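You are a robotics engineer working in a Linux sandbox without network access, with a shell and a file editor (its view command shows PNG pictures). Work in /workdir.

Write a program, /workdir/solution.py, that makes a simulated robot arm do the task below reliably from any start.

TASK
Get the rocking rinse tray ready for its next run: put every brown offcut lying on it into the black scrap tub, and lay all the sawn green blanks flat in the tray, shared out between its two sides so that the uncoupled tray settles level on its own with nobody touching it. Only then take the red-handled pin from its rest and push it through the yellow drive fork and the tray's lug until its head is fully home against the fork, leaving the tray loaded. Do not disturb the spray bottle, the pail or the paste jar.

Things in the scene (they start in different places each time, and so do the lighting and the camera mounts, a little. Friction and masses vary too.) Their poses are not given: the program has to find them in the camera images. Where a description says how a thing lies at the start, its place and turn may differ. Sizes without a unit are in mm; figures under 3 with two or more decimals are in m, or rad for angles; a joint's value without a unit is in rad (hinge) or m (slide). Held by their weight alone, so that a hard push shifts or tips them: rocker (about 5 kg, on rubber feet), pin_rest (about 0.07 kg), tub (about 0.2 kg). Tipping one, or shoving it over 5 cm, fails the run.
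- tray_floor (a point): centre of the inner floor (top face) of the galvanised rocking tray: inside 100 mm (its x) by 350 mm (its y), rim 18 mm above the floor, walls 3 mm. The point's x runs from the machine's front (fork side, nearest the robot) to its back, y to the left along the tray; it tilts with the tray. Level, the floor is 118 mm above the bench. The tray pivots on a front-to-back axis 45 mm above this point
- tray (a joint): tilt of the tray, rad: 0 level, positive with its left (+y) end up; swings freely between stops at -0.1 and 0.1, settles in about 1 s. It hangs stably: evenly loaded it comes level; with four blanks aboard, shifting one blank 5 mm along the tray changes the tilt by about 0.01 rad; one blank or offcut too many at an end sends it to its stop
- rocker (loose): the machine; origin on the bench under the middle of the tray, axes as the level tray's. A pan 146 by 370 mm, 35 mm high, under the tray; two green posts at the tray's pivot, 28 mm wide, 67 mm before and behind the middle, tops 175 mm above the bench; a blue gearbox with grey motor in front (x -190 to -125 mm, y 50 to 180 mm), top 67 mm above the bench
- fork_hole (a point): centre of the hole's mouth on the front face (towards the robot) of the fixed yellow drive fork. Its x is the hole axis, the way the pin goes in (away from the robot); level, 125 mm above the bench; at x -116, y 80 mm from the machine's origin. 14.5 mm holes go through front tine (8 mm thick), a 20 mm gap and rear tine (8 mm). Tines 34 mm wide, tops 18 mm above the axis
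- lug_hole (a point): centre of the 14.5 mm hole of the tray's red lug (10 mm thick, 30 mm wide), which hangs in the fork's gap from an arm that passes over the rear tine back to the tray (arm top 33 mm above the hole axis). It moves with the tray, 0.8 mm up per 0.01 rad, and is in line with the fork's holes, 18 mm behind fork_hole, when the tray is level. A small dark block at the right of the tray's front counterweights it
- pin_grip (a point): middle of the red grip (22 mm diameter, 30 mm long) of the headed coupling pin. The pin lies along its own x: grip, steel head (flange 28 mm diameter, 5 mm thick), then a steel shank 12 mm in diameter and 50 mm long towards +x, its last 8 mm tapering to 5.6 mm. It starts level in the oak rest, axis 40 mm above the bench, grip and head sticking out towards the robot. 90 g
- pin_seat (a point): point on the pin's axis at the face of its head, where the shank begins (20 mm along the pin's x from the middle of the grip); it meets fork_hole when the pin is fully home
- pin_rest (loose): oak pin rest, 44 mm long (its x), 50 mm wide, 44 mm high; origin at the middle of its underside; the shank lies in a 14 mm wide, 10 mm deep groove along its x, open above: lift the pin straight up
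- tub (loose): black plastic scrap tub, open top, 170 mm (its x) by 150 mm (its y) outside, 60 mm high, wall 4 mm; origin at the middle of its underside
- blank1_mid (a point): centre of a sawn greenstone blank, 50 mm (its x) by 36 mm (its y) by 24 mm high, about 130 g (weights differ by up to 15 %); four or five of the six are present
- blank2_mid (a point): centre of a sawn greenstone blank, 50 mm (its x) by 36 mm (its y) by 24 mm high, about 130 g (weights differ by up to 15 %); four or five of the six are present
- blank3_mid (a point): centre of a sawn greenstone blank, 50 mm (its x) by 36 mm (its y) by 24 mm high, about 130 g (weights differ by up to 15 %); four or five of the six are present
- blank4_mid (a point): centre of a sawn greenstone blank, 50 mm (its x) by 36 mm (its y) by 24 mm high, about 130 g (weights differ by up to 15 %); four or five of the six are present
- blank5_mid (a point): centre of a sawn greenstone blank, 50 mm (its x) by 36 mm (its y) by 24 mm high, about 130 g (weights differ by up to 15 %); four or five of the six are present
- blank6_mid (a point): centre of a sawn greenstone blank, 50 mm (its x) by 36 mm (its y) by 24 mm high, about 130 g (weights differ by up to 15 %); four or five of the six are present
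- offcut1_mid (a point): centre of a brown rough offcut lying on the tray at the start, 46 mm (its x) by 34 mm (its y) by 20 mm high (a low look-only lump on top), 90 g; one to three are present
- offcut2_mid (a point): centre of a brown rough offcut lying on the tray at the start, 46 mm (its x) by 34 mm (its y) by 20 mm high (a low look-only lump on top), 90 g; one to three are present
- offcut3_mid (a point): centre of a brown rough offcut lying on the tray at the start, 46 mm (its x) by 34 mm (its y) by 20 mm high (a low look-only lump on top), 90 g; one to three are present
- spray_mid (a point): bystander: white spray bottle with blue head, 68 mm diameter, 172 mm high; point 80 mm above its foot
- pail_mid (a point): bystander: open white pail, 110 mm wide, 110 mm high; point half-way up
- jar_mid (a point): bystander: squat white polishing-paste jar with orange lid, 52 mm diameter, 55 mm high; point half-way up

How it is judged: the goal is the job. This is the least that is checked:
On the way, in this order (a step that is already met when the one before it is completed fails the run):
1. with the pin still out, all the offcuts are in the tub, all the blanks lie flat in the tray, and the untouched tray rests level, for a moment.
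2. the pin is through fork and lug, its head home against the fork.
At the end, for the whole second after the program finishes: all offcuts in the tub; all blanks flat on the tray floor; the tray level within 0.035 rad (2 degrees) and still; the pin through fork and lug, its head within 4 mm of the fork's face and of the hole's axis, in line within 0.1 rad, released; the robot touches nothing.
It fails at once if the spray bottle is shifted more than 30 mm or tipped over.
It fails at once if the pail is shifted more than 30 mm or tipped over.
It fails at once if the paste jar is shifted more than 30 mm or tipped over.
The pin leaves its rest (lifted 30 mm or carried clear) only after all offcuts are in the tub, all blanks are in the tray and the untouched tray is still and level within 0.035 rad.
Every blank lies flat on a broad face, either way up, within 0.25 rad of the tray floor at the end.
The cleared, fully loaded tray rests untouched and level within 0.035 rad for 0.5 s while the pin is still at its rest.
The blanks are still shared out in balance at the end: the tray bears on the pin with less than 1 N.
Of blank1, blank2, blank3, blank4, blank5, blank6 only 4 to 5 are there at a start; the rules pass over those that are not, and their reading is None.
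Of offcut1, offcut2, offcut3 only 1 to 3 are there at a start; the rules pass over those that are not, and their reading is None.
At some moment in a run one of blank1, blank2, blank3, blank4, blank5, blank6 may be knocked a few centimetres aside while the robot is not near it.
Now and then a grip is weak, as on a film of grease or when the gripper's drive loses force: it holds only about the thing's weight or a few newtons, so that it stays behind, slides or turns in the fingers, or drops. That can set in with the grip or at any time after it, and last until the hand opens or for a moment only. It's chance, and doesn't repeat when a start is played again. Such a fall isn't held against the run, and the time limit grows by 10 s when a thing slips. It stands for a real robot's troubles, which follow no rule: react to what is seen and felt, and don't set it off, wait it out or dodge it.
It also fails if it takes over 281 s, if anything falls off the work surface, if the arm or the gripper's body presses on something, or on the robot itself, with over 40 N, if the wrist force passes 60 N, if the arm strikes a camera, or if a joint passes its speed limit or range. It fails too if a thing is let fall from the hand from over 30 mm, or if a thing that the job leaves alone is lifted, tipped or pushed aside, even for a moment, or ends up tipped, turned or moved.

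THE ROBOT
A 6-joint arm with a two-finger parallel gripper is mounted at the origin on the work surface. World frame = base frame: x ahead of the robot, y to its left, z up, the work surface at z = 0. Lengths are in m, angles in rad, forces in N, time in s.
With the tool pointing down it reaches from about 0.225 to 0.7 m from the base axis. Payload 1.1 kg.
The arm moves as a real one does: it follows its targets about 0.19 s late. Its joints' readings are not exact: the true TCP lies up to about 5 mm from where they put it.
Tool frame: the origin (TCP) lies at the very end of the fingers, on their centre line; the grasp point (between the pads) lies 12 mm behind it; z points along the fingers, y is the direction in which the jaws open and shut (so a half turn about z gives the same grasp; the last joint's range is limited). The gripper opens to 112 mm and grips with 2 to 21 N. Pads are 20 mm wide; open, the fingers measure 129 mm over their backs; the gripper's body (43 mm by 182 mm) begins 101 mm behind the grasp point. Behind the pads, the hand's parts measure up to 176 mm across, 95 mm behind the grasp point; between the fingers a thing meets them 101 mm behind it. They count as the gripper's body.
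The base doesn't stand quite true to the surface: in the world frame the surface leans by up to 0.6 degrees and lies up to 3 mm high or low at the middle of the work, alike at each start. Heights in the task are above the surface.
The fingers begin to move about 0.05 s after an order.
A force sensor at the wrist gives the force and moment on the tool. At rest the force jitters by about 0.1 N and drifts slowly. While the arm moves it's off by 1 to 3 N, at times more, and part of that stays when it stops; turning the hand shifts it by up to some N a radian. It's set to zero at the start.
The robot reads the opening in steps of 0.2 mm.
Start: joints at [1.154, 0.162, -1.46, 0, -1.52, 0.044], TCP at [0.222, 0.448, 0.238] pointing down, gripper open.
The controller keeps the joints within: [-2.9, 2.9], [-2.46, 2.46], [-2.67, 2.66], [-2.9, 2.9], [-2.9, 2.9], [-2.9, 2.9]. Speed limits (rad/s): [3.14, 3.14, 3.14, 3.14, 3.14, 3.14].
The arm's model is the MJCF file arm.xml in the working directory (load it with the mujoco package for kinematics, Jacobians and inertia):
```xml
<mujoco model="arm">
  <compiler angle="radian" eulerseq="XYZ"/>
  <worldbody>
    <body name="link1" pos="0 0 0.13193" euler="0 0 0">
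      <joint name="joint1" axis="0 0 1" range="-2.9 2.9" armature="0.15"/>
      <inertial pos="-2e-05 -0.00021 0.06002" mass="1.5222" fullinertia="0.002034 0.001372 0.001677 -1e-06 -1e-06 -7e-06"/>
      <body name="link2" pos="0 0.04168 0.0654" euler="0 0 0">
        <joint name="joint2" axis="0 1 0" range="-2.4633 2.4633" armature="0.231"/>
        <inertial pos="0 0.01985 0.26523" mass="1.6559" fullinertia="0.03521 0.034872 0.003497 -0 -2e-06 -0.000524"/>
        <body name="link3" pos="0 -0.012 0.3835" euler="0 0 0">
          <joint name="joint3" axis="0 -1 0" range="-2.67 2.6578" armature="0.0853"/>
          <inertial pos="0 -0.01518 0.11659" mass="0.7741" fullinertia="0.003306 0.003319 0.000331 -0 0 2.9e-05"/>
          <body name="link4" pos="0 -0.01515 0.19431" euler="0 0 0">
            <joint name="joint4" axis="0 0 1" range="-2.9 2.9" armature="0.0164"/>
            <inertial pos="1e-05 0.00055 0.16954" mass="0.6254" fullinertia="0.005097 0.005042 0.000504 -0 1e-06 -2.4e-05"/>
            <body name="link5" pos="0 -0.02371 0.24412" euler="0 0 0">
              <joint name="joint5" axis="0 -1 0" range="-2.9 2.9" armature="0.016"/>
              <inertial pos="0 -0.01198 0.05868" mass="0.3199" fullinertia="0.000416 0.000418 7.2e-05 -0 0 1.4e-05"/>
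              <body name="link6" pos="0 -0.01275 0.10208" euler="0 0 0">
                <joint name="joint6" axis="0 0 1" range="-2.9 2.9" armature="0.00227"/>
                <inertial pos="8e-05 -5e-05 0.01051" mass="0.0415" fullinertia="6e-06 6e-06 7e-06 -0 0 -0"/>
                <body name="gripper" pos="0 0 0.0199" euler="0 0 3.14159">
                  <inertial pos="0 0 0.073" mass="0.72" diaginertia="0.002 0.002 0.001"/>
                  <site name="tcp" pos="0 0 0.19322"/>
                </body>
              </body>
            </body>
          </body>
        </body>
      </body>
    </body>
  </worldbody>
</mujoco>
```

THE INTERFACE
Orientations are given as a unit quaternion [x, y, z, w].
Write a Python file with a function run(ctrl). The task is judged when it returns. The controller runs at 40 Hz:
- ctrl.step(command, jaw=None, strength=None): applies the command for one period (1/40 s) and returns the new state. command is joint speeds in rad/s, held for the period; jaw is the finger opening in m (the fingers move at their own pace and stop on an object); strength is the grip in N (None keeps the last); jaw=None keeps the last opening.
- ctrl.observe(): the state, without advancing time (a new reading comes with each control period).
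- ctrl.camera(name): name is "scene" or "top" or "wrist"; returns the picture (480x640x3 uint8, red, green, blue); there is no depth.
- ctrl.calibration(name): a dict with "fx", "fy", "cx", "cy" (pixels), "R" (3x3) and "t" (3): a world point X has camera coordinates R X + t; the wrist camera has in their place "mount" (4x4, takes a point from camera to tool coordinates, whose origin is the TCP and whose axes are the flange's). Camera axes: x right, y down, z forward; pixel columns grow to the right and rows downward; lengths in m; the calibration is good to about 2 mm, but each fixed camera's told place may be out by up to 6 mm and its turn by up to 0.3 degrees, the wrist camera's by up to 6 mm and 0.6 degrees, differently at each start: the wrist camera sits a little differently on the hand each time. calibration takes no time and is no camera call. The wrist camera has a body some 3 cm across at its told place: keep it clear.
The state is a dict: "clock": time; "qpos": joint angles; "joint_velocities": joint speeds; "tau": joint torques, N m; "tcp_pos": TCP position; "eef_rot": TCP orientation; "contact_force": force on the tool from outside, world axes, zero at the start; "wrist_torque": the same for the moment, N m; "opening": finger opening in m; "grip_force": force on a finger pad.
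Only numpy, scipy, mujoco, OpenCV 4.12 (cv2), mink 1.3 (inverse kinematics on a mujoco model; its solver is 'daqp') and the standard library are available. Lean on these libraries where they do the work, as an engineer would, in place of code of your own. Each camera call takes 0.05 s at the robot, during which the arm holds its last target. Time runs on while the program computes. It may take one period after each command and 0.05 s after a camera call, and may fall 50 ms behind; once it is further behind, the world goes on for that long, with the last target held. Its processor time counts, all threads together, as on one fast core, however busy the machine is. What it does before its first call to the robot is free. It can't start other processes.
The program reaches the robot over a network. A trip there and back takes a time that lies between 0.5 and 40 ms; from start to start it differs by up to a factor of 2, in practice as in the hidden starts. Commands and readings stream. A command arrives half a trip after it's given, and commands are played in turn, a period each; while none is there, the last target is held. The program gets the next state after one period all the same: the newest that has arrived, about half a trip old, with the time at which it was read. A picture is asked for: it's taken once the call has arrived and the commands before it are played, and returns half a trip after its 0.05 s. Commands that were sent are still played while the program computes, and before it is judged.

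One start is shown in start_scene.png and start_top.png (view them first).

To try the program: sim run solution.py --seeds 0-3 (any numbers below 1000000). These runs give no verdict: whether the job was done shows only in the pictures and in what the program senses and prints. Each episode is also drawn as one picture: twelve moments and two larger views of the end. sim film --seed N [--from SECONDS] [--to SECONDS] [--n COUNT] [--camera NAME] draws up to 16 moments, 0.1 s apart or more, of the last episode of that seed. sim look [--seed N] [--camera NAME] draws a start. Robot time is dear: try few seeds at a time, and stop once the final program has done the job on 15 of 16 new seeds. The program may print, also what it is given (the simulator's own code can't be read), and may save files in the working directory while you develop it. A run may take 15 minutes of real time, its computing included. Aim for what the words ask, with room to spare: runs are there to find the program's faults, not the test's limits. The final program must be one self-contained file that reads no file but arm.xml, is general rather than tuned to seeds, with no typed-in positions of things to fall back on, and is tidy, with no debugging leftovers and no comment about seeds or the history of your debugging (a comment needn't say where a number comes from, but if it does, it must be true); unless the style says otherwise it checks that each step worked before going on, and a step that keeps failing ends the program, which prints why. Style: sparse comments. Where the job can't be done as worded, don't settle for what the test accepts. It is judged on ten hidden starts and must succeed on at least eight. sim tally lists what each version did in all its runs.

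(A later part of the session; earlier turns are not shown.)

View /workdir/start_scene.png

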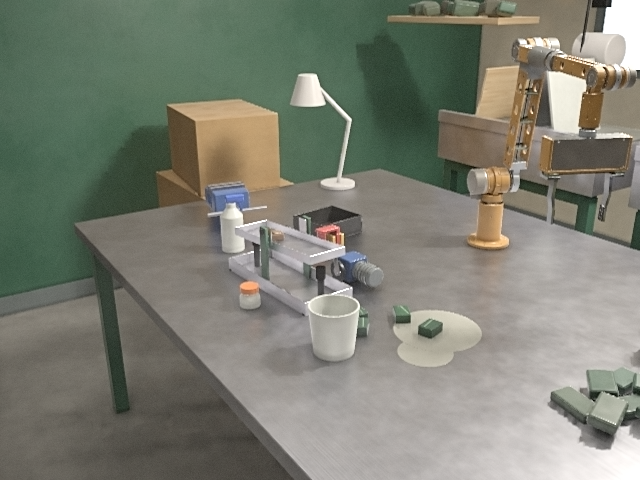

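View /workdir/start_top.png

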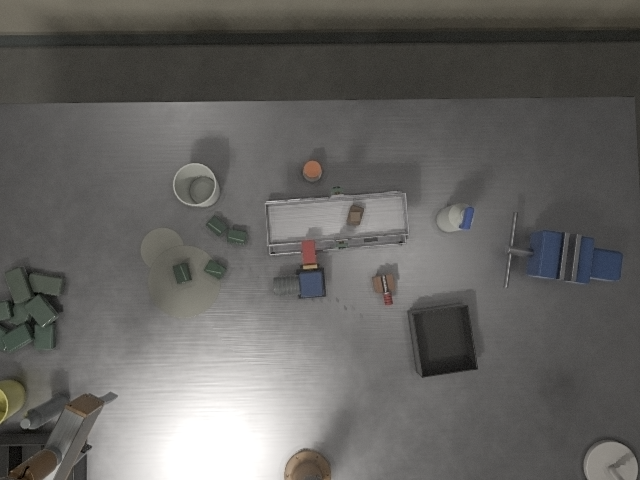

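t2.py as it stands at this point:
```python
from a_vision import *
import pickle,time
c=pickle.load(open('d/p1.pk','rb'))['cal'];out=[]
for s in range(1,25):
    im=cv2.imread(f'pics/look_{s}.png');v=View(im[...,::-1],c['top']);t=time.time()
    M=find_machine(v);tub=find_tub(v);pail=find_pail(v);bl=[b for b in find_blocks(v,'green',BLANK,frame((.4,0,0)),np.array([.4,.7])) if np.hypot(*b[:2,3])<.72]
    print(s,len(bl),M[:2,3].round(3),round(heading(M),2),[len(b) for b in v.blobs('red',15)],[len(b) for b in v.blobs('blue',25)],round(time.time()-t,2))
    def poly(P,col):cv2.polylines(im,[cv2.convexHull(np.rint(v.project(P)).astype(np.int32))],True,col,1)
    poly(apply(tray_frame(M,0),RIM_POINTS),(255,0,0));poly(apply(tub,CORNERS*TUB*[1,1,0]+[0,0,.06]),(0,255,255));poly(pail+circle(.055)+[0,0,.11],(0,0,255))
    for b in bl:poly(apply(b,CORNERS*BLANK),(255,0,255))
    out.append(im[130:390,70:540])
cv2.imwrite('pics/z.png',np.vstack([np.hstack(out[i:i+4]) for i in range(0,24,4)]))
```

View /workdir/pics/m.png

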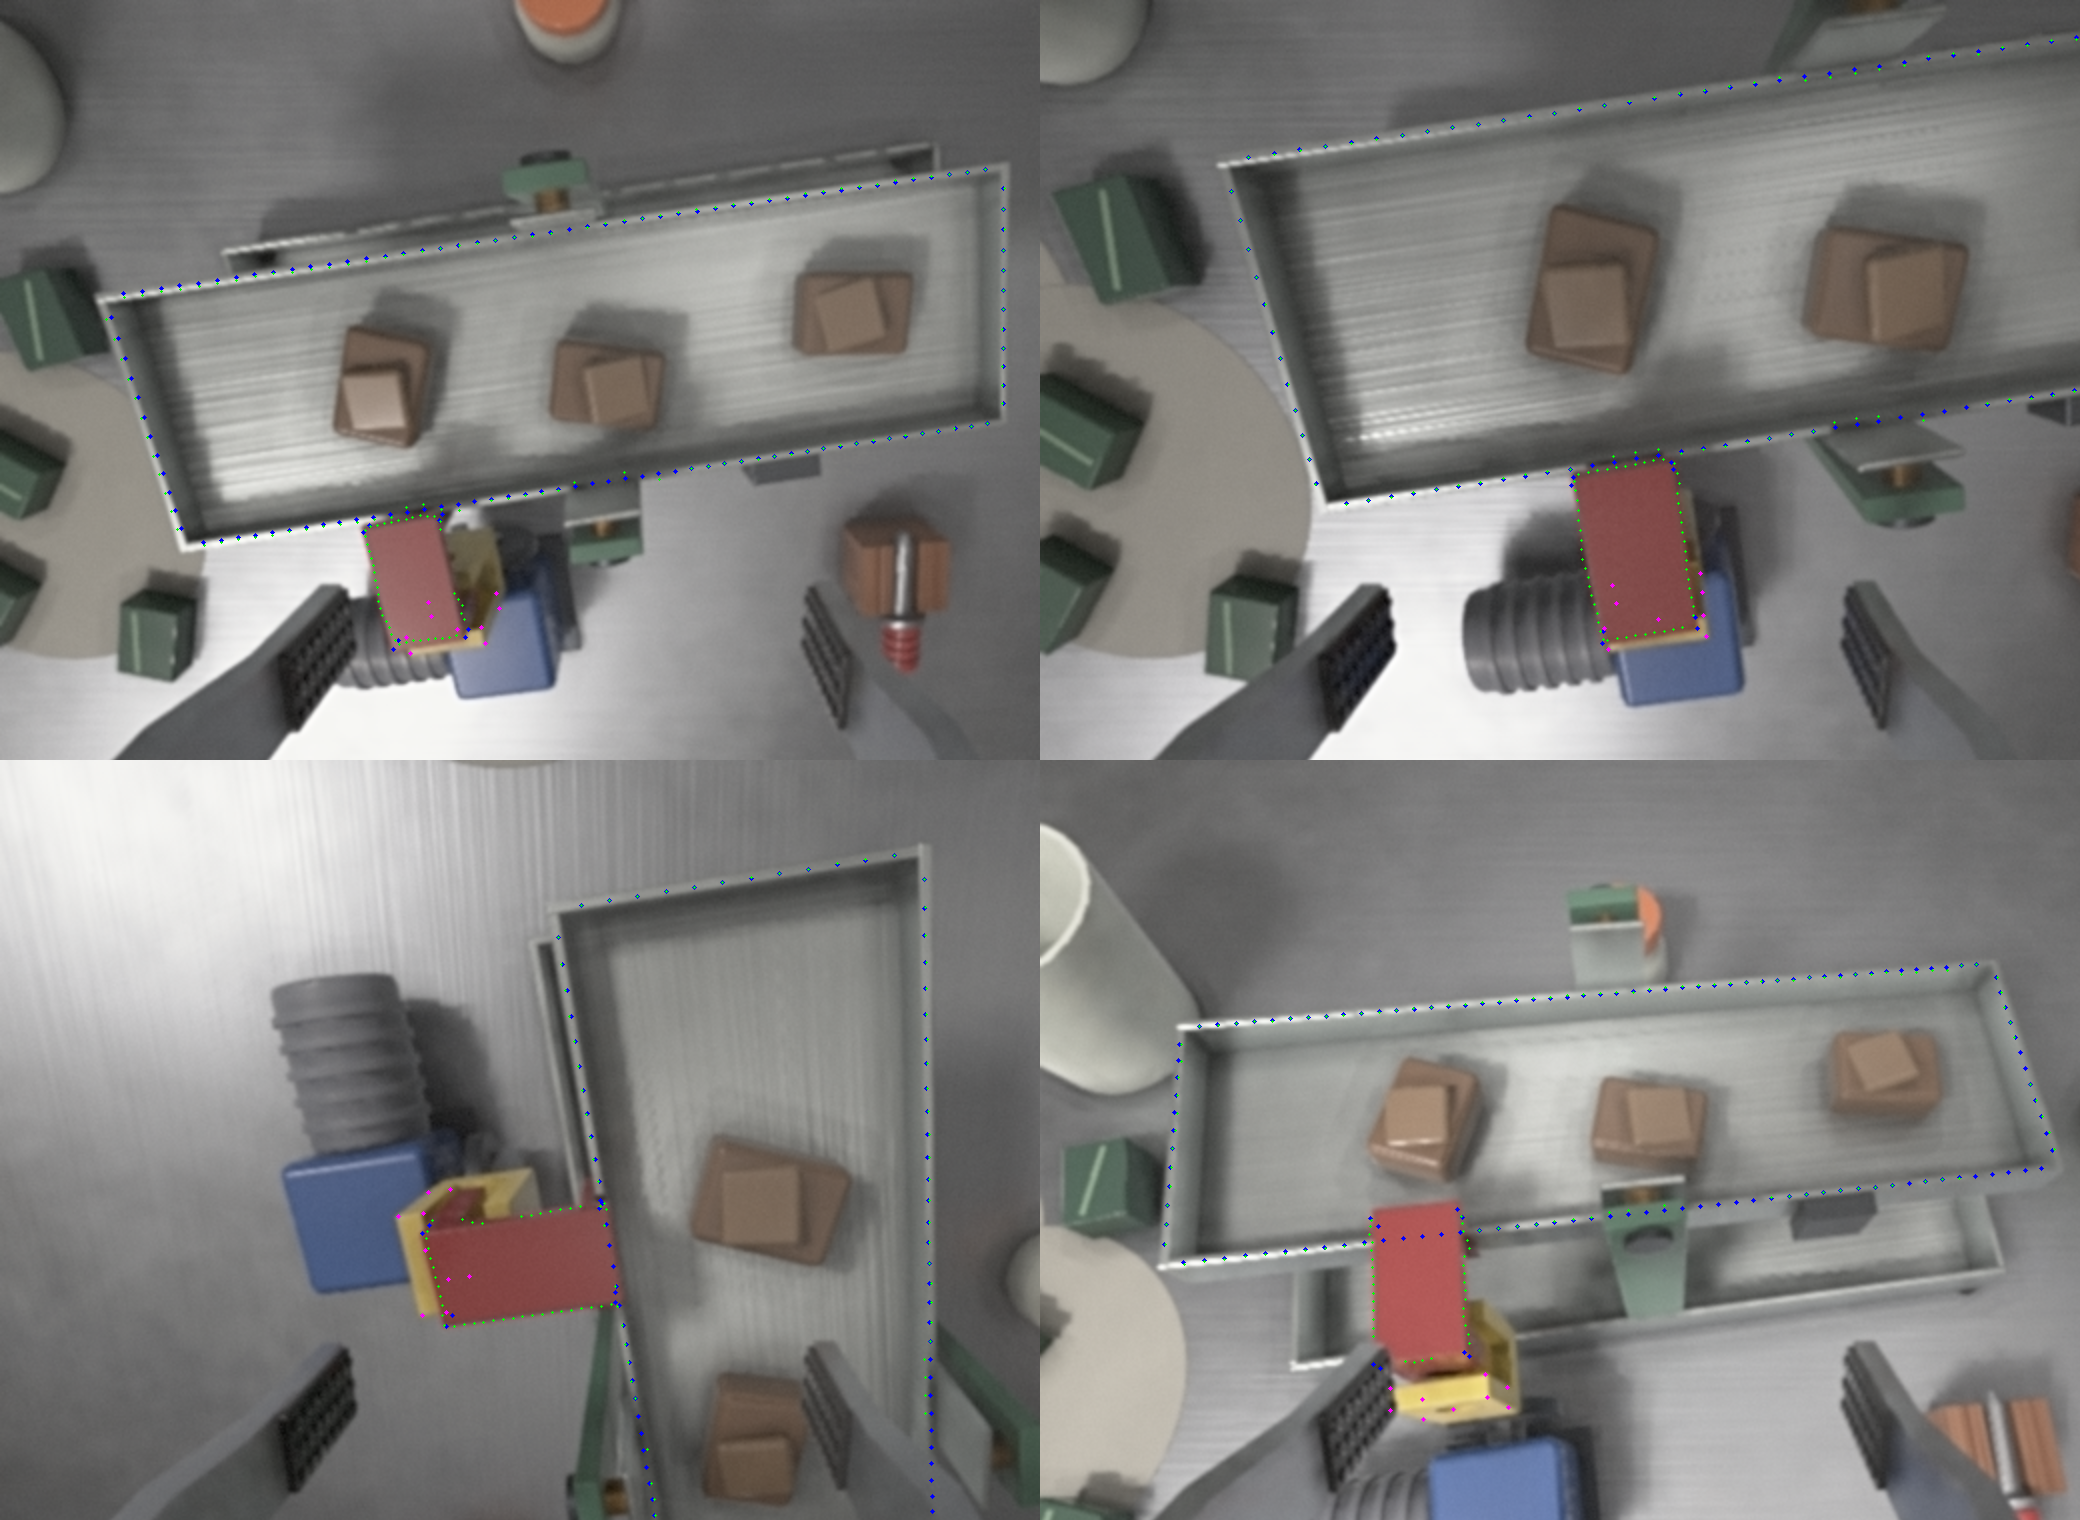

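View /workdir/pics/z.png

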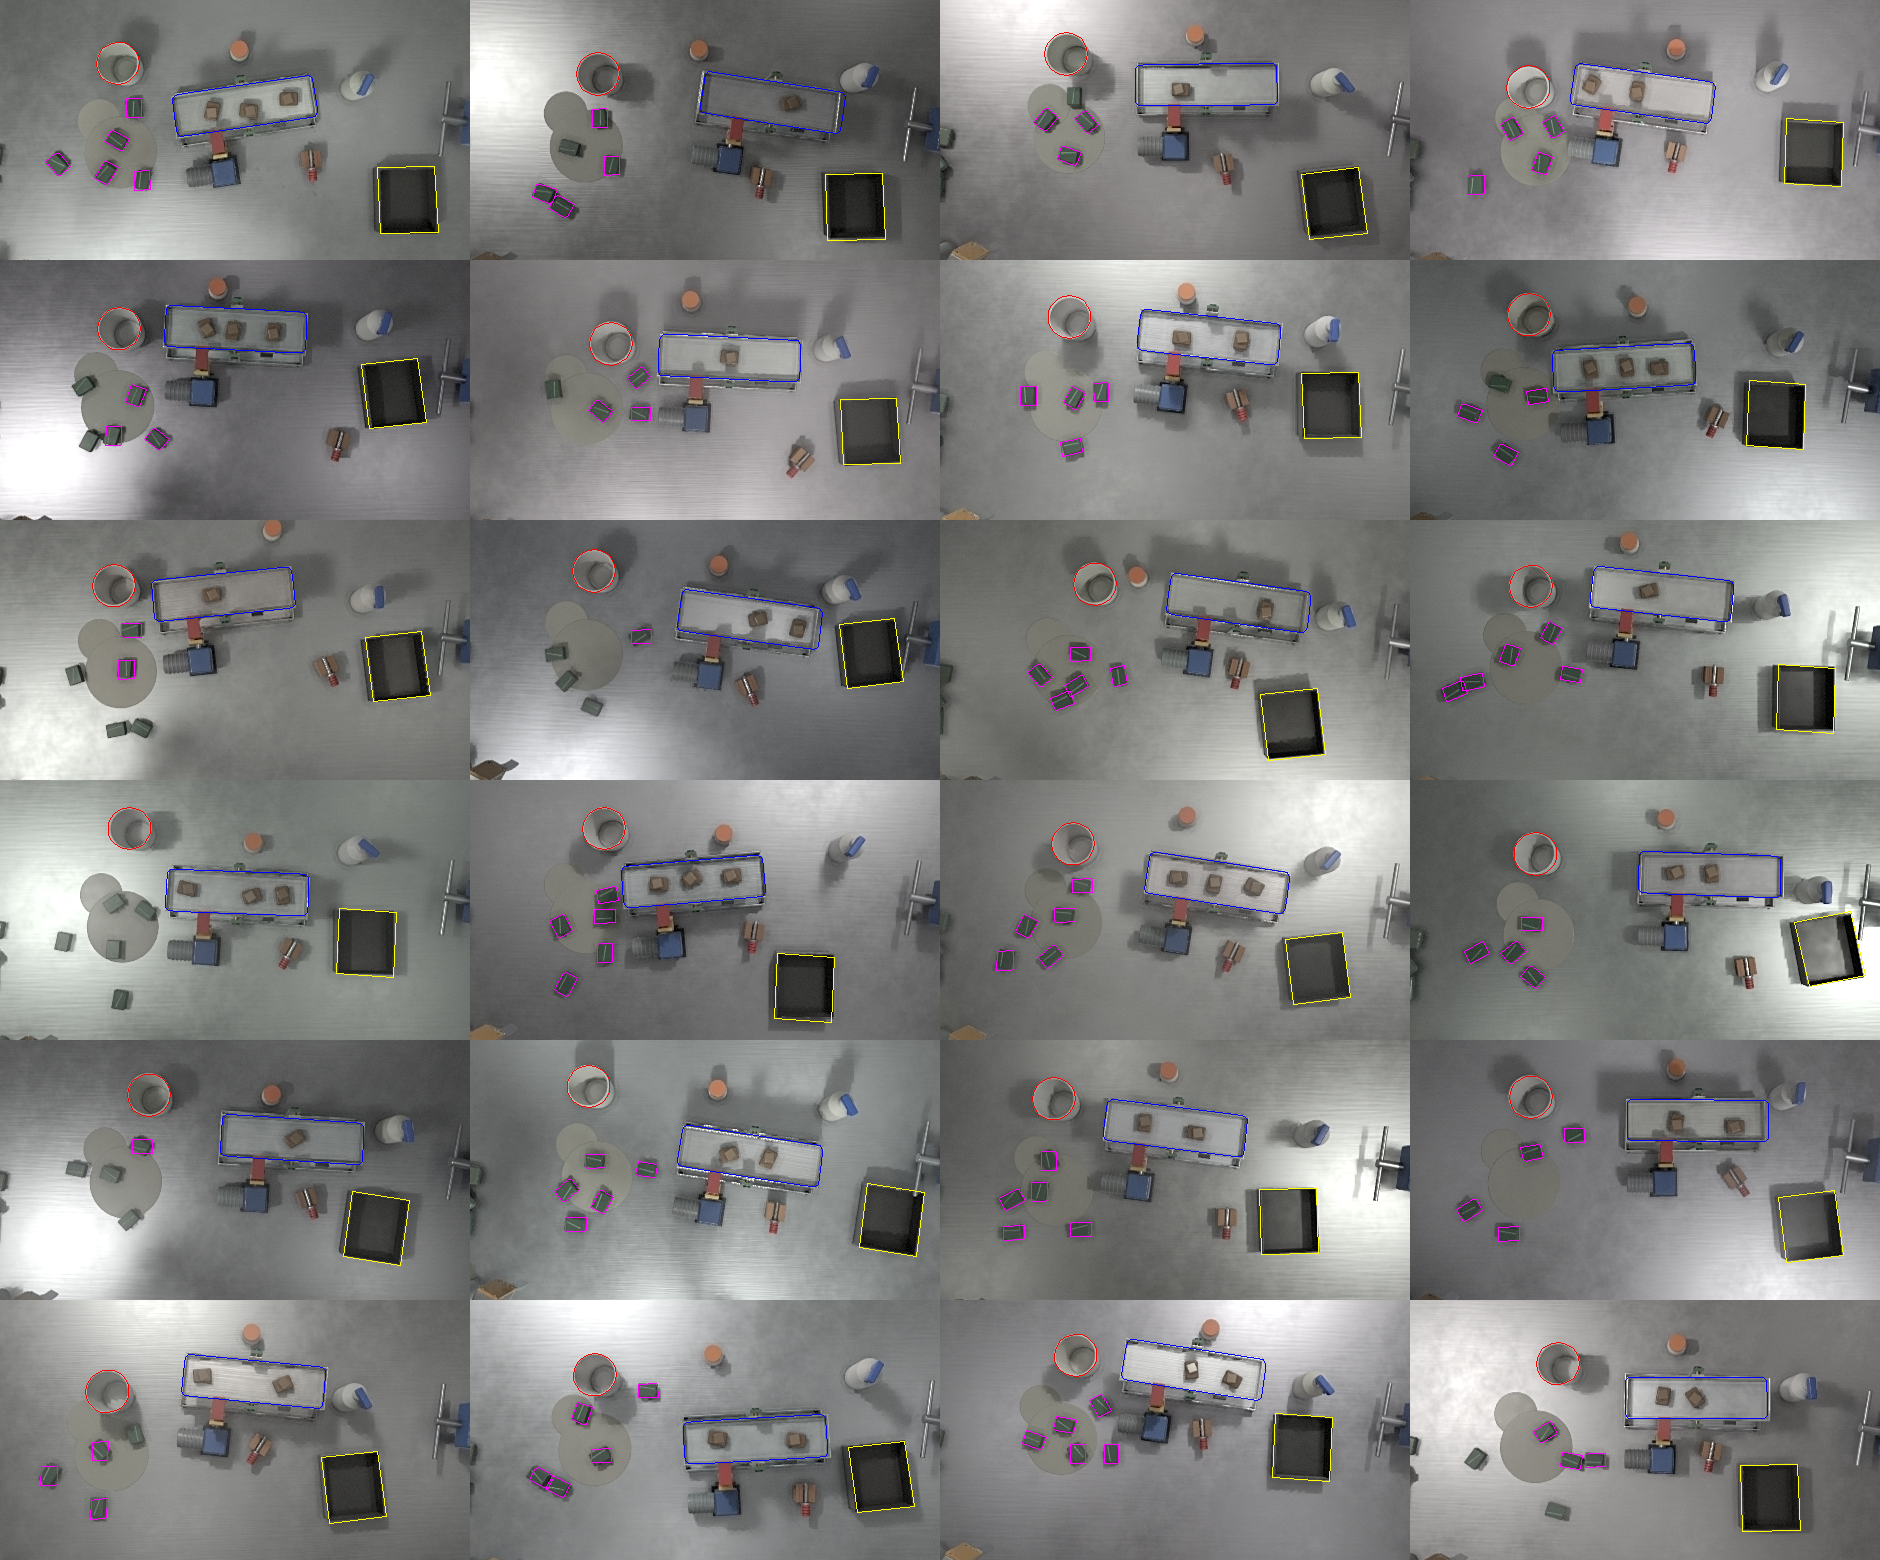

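```bash
cd /workdir; cat > t3.py <<'E'
exec(open('t1.py').read().split('out=[]')[0])
T=tray_frame(B,tilt);ms=[match_rim(v,T,3) for v in vs]
def proj(v,P,p):
    c_=frame(p[6:9])@cam@frame(lean=p[9:12]);q=local(v.tool@c_,apply(T@frame(p[:3],0,p[3:6]),P));x=q[:,:2]/q[:,2:]
    return x*(1+p[12]+p[13]*(x**2).sum(1,keepdims=True))*v.K[0,0]+v.K[:2,2]+p[14:16]
def res(p):return np.concatenate([((proj(v,m[0],p)-m[1])*m[2]).sum(1) for v,m in zip(vs,ms)])
for n in (12,13,14,16):
    r=least_squares(lambda p:res(np.r_[p,np.zeros(16-n)]),np.zeros(n),loss='cauchy',f_scale=.5,x_scale='jac');print(r.x,np.median(np.abs(r.fun)))
out=[]
for s in (13,17,10,9,24,20):
    im=cv2.imread(f'pics/look_{s}.png');v=View(im[...,::-1],c['top']);r,g,b=cv2.split(cv2.GaussianBlur(v.rgb,(0,0),.8))
    f=lambda a:cv2.cvtColor(np.clip(a,0,255).astype(np.uint8),cv2.COLOR_GRAY2BGR)
    out.append(np.vstack([x[180:380,110:270] for x in(im,f((g-r)/(g+r+12)*2550),f(((g-r)/(g+r+12)>.025)*255))]))
cv2.imwrite('pics/z.png',cv2.resize(np.hstack(out),None,fx=2,fy=2))
E
python3 t3.py
```

View /workdir/pics/z.png

```text
{'fx': 374.2988467138141, 'fy': 374.2988467138141, 'cx': 318.24856176196624, 'cy': 242.66769583263454, 'mount': array([[ 0.0013, -0.96  , -0.28  ,  0.0822],
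       [ 1.    ,  0.0014, -0.0001,  0.0114],
       [ 0.0005, -0.28  ,  0.96  , -0.1721],
       [ 0.    ,  0.    ,  0.    ,  1.    ]])}
[[ 0.9922 -0.1247  0.      0.6251]
 [ 0.1247  0.9922  0.     -0.0071]
 [ 0.      0.      1.      0.    ]
 [ 0.      0.      0.      1.    ]] 0.07351160049438477
[[ 0.9905 -0.1378 -0.0006  0.6259]
 [ 0.1378  0.9905 -0.0001 -0.0112]
 [ 0.0006 -0.      1.     -0.0013]
 [ 0.      0.      0.      1.    ]] 0.05845930502140322 [[-0.0026 -0.9598 -0.2806  0.0859]
 [ 1.     -0.0032  0.0016  0.0149]
 [-0.0024 -0.2806  0.9598 -0.1722]
 [ 0.      0.      0.      1.    ]] 111.4 0.2005753517150879
[-0.0004 -0.0003  0.0004  0.0032 -0.002  -0.0003 -0.0004 -0.0005  0.0001
  0.0008  0.0013  0.0024] 0.3963648114604985
[-0.0003 -0.0003  0.0005  0.0025 -0.0031  0.0003 -0.0007 -0.0005  0.001
  0.0008  0.0012  0.0018 -0.0041] 0.39545115503526085
[-0.0003 -0.0004  0.0004  0.0035 -0.0024  0.0005 -0.0009 -0.0006  0.0021
  0.0006  0.0017  0.002  -0.0032 -0.0163] 0.30395870193622543
[ 0.     -0.0001  0.0004  0.005  -0.0016  0.002  -0.0009 -0.0009 -0.0009
 -0.0052 -0.0033  0.0002  0.0069 -0.0203 -2.7702  3.6581] 0.3024991054504417
```

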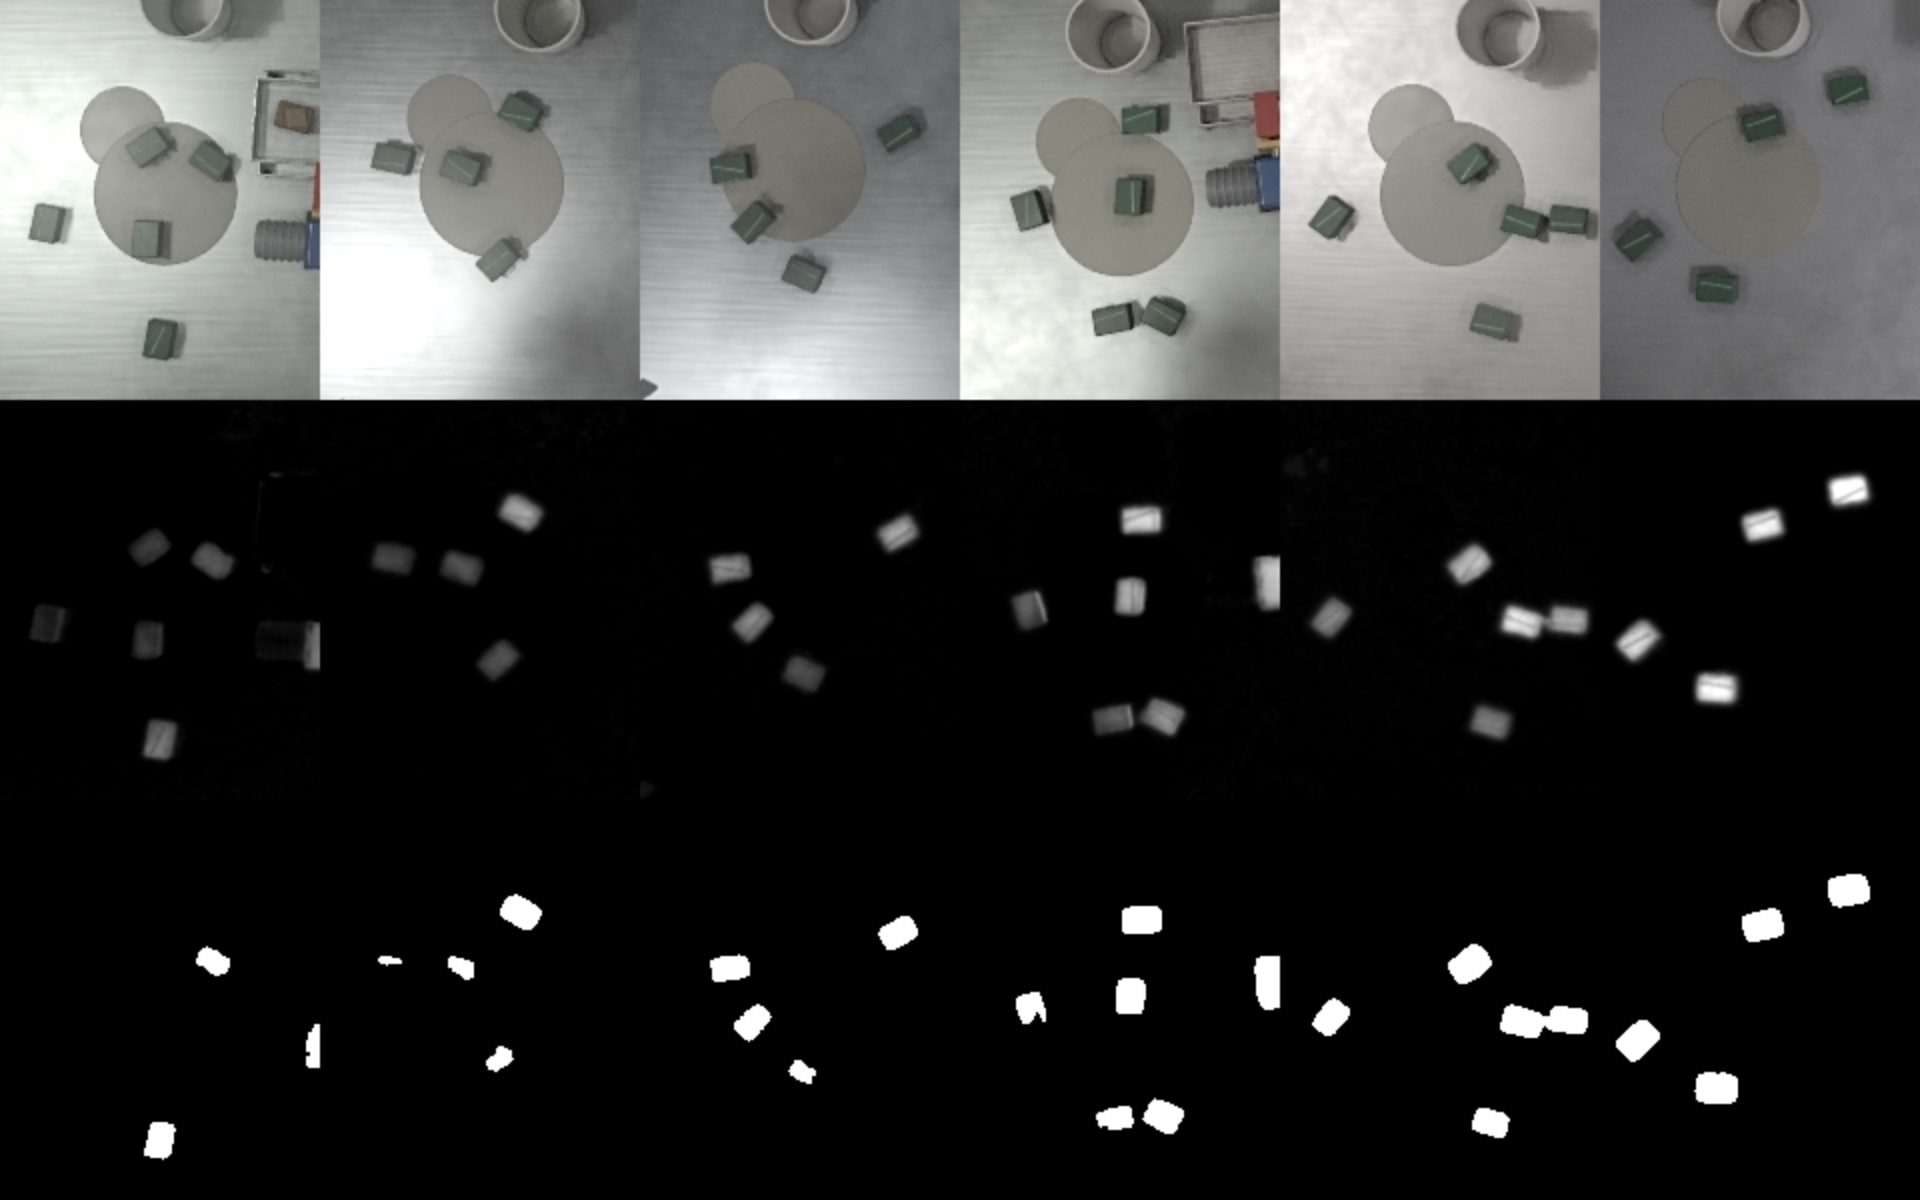

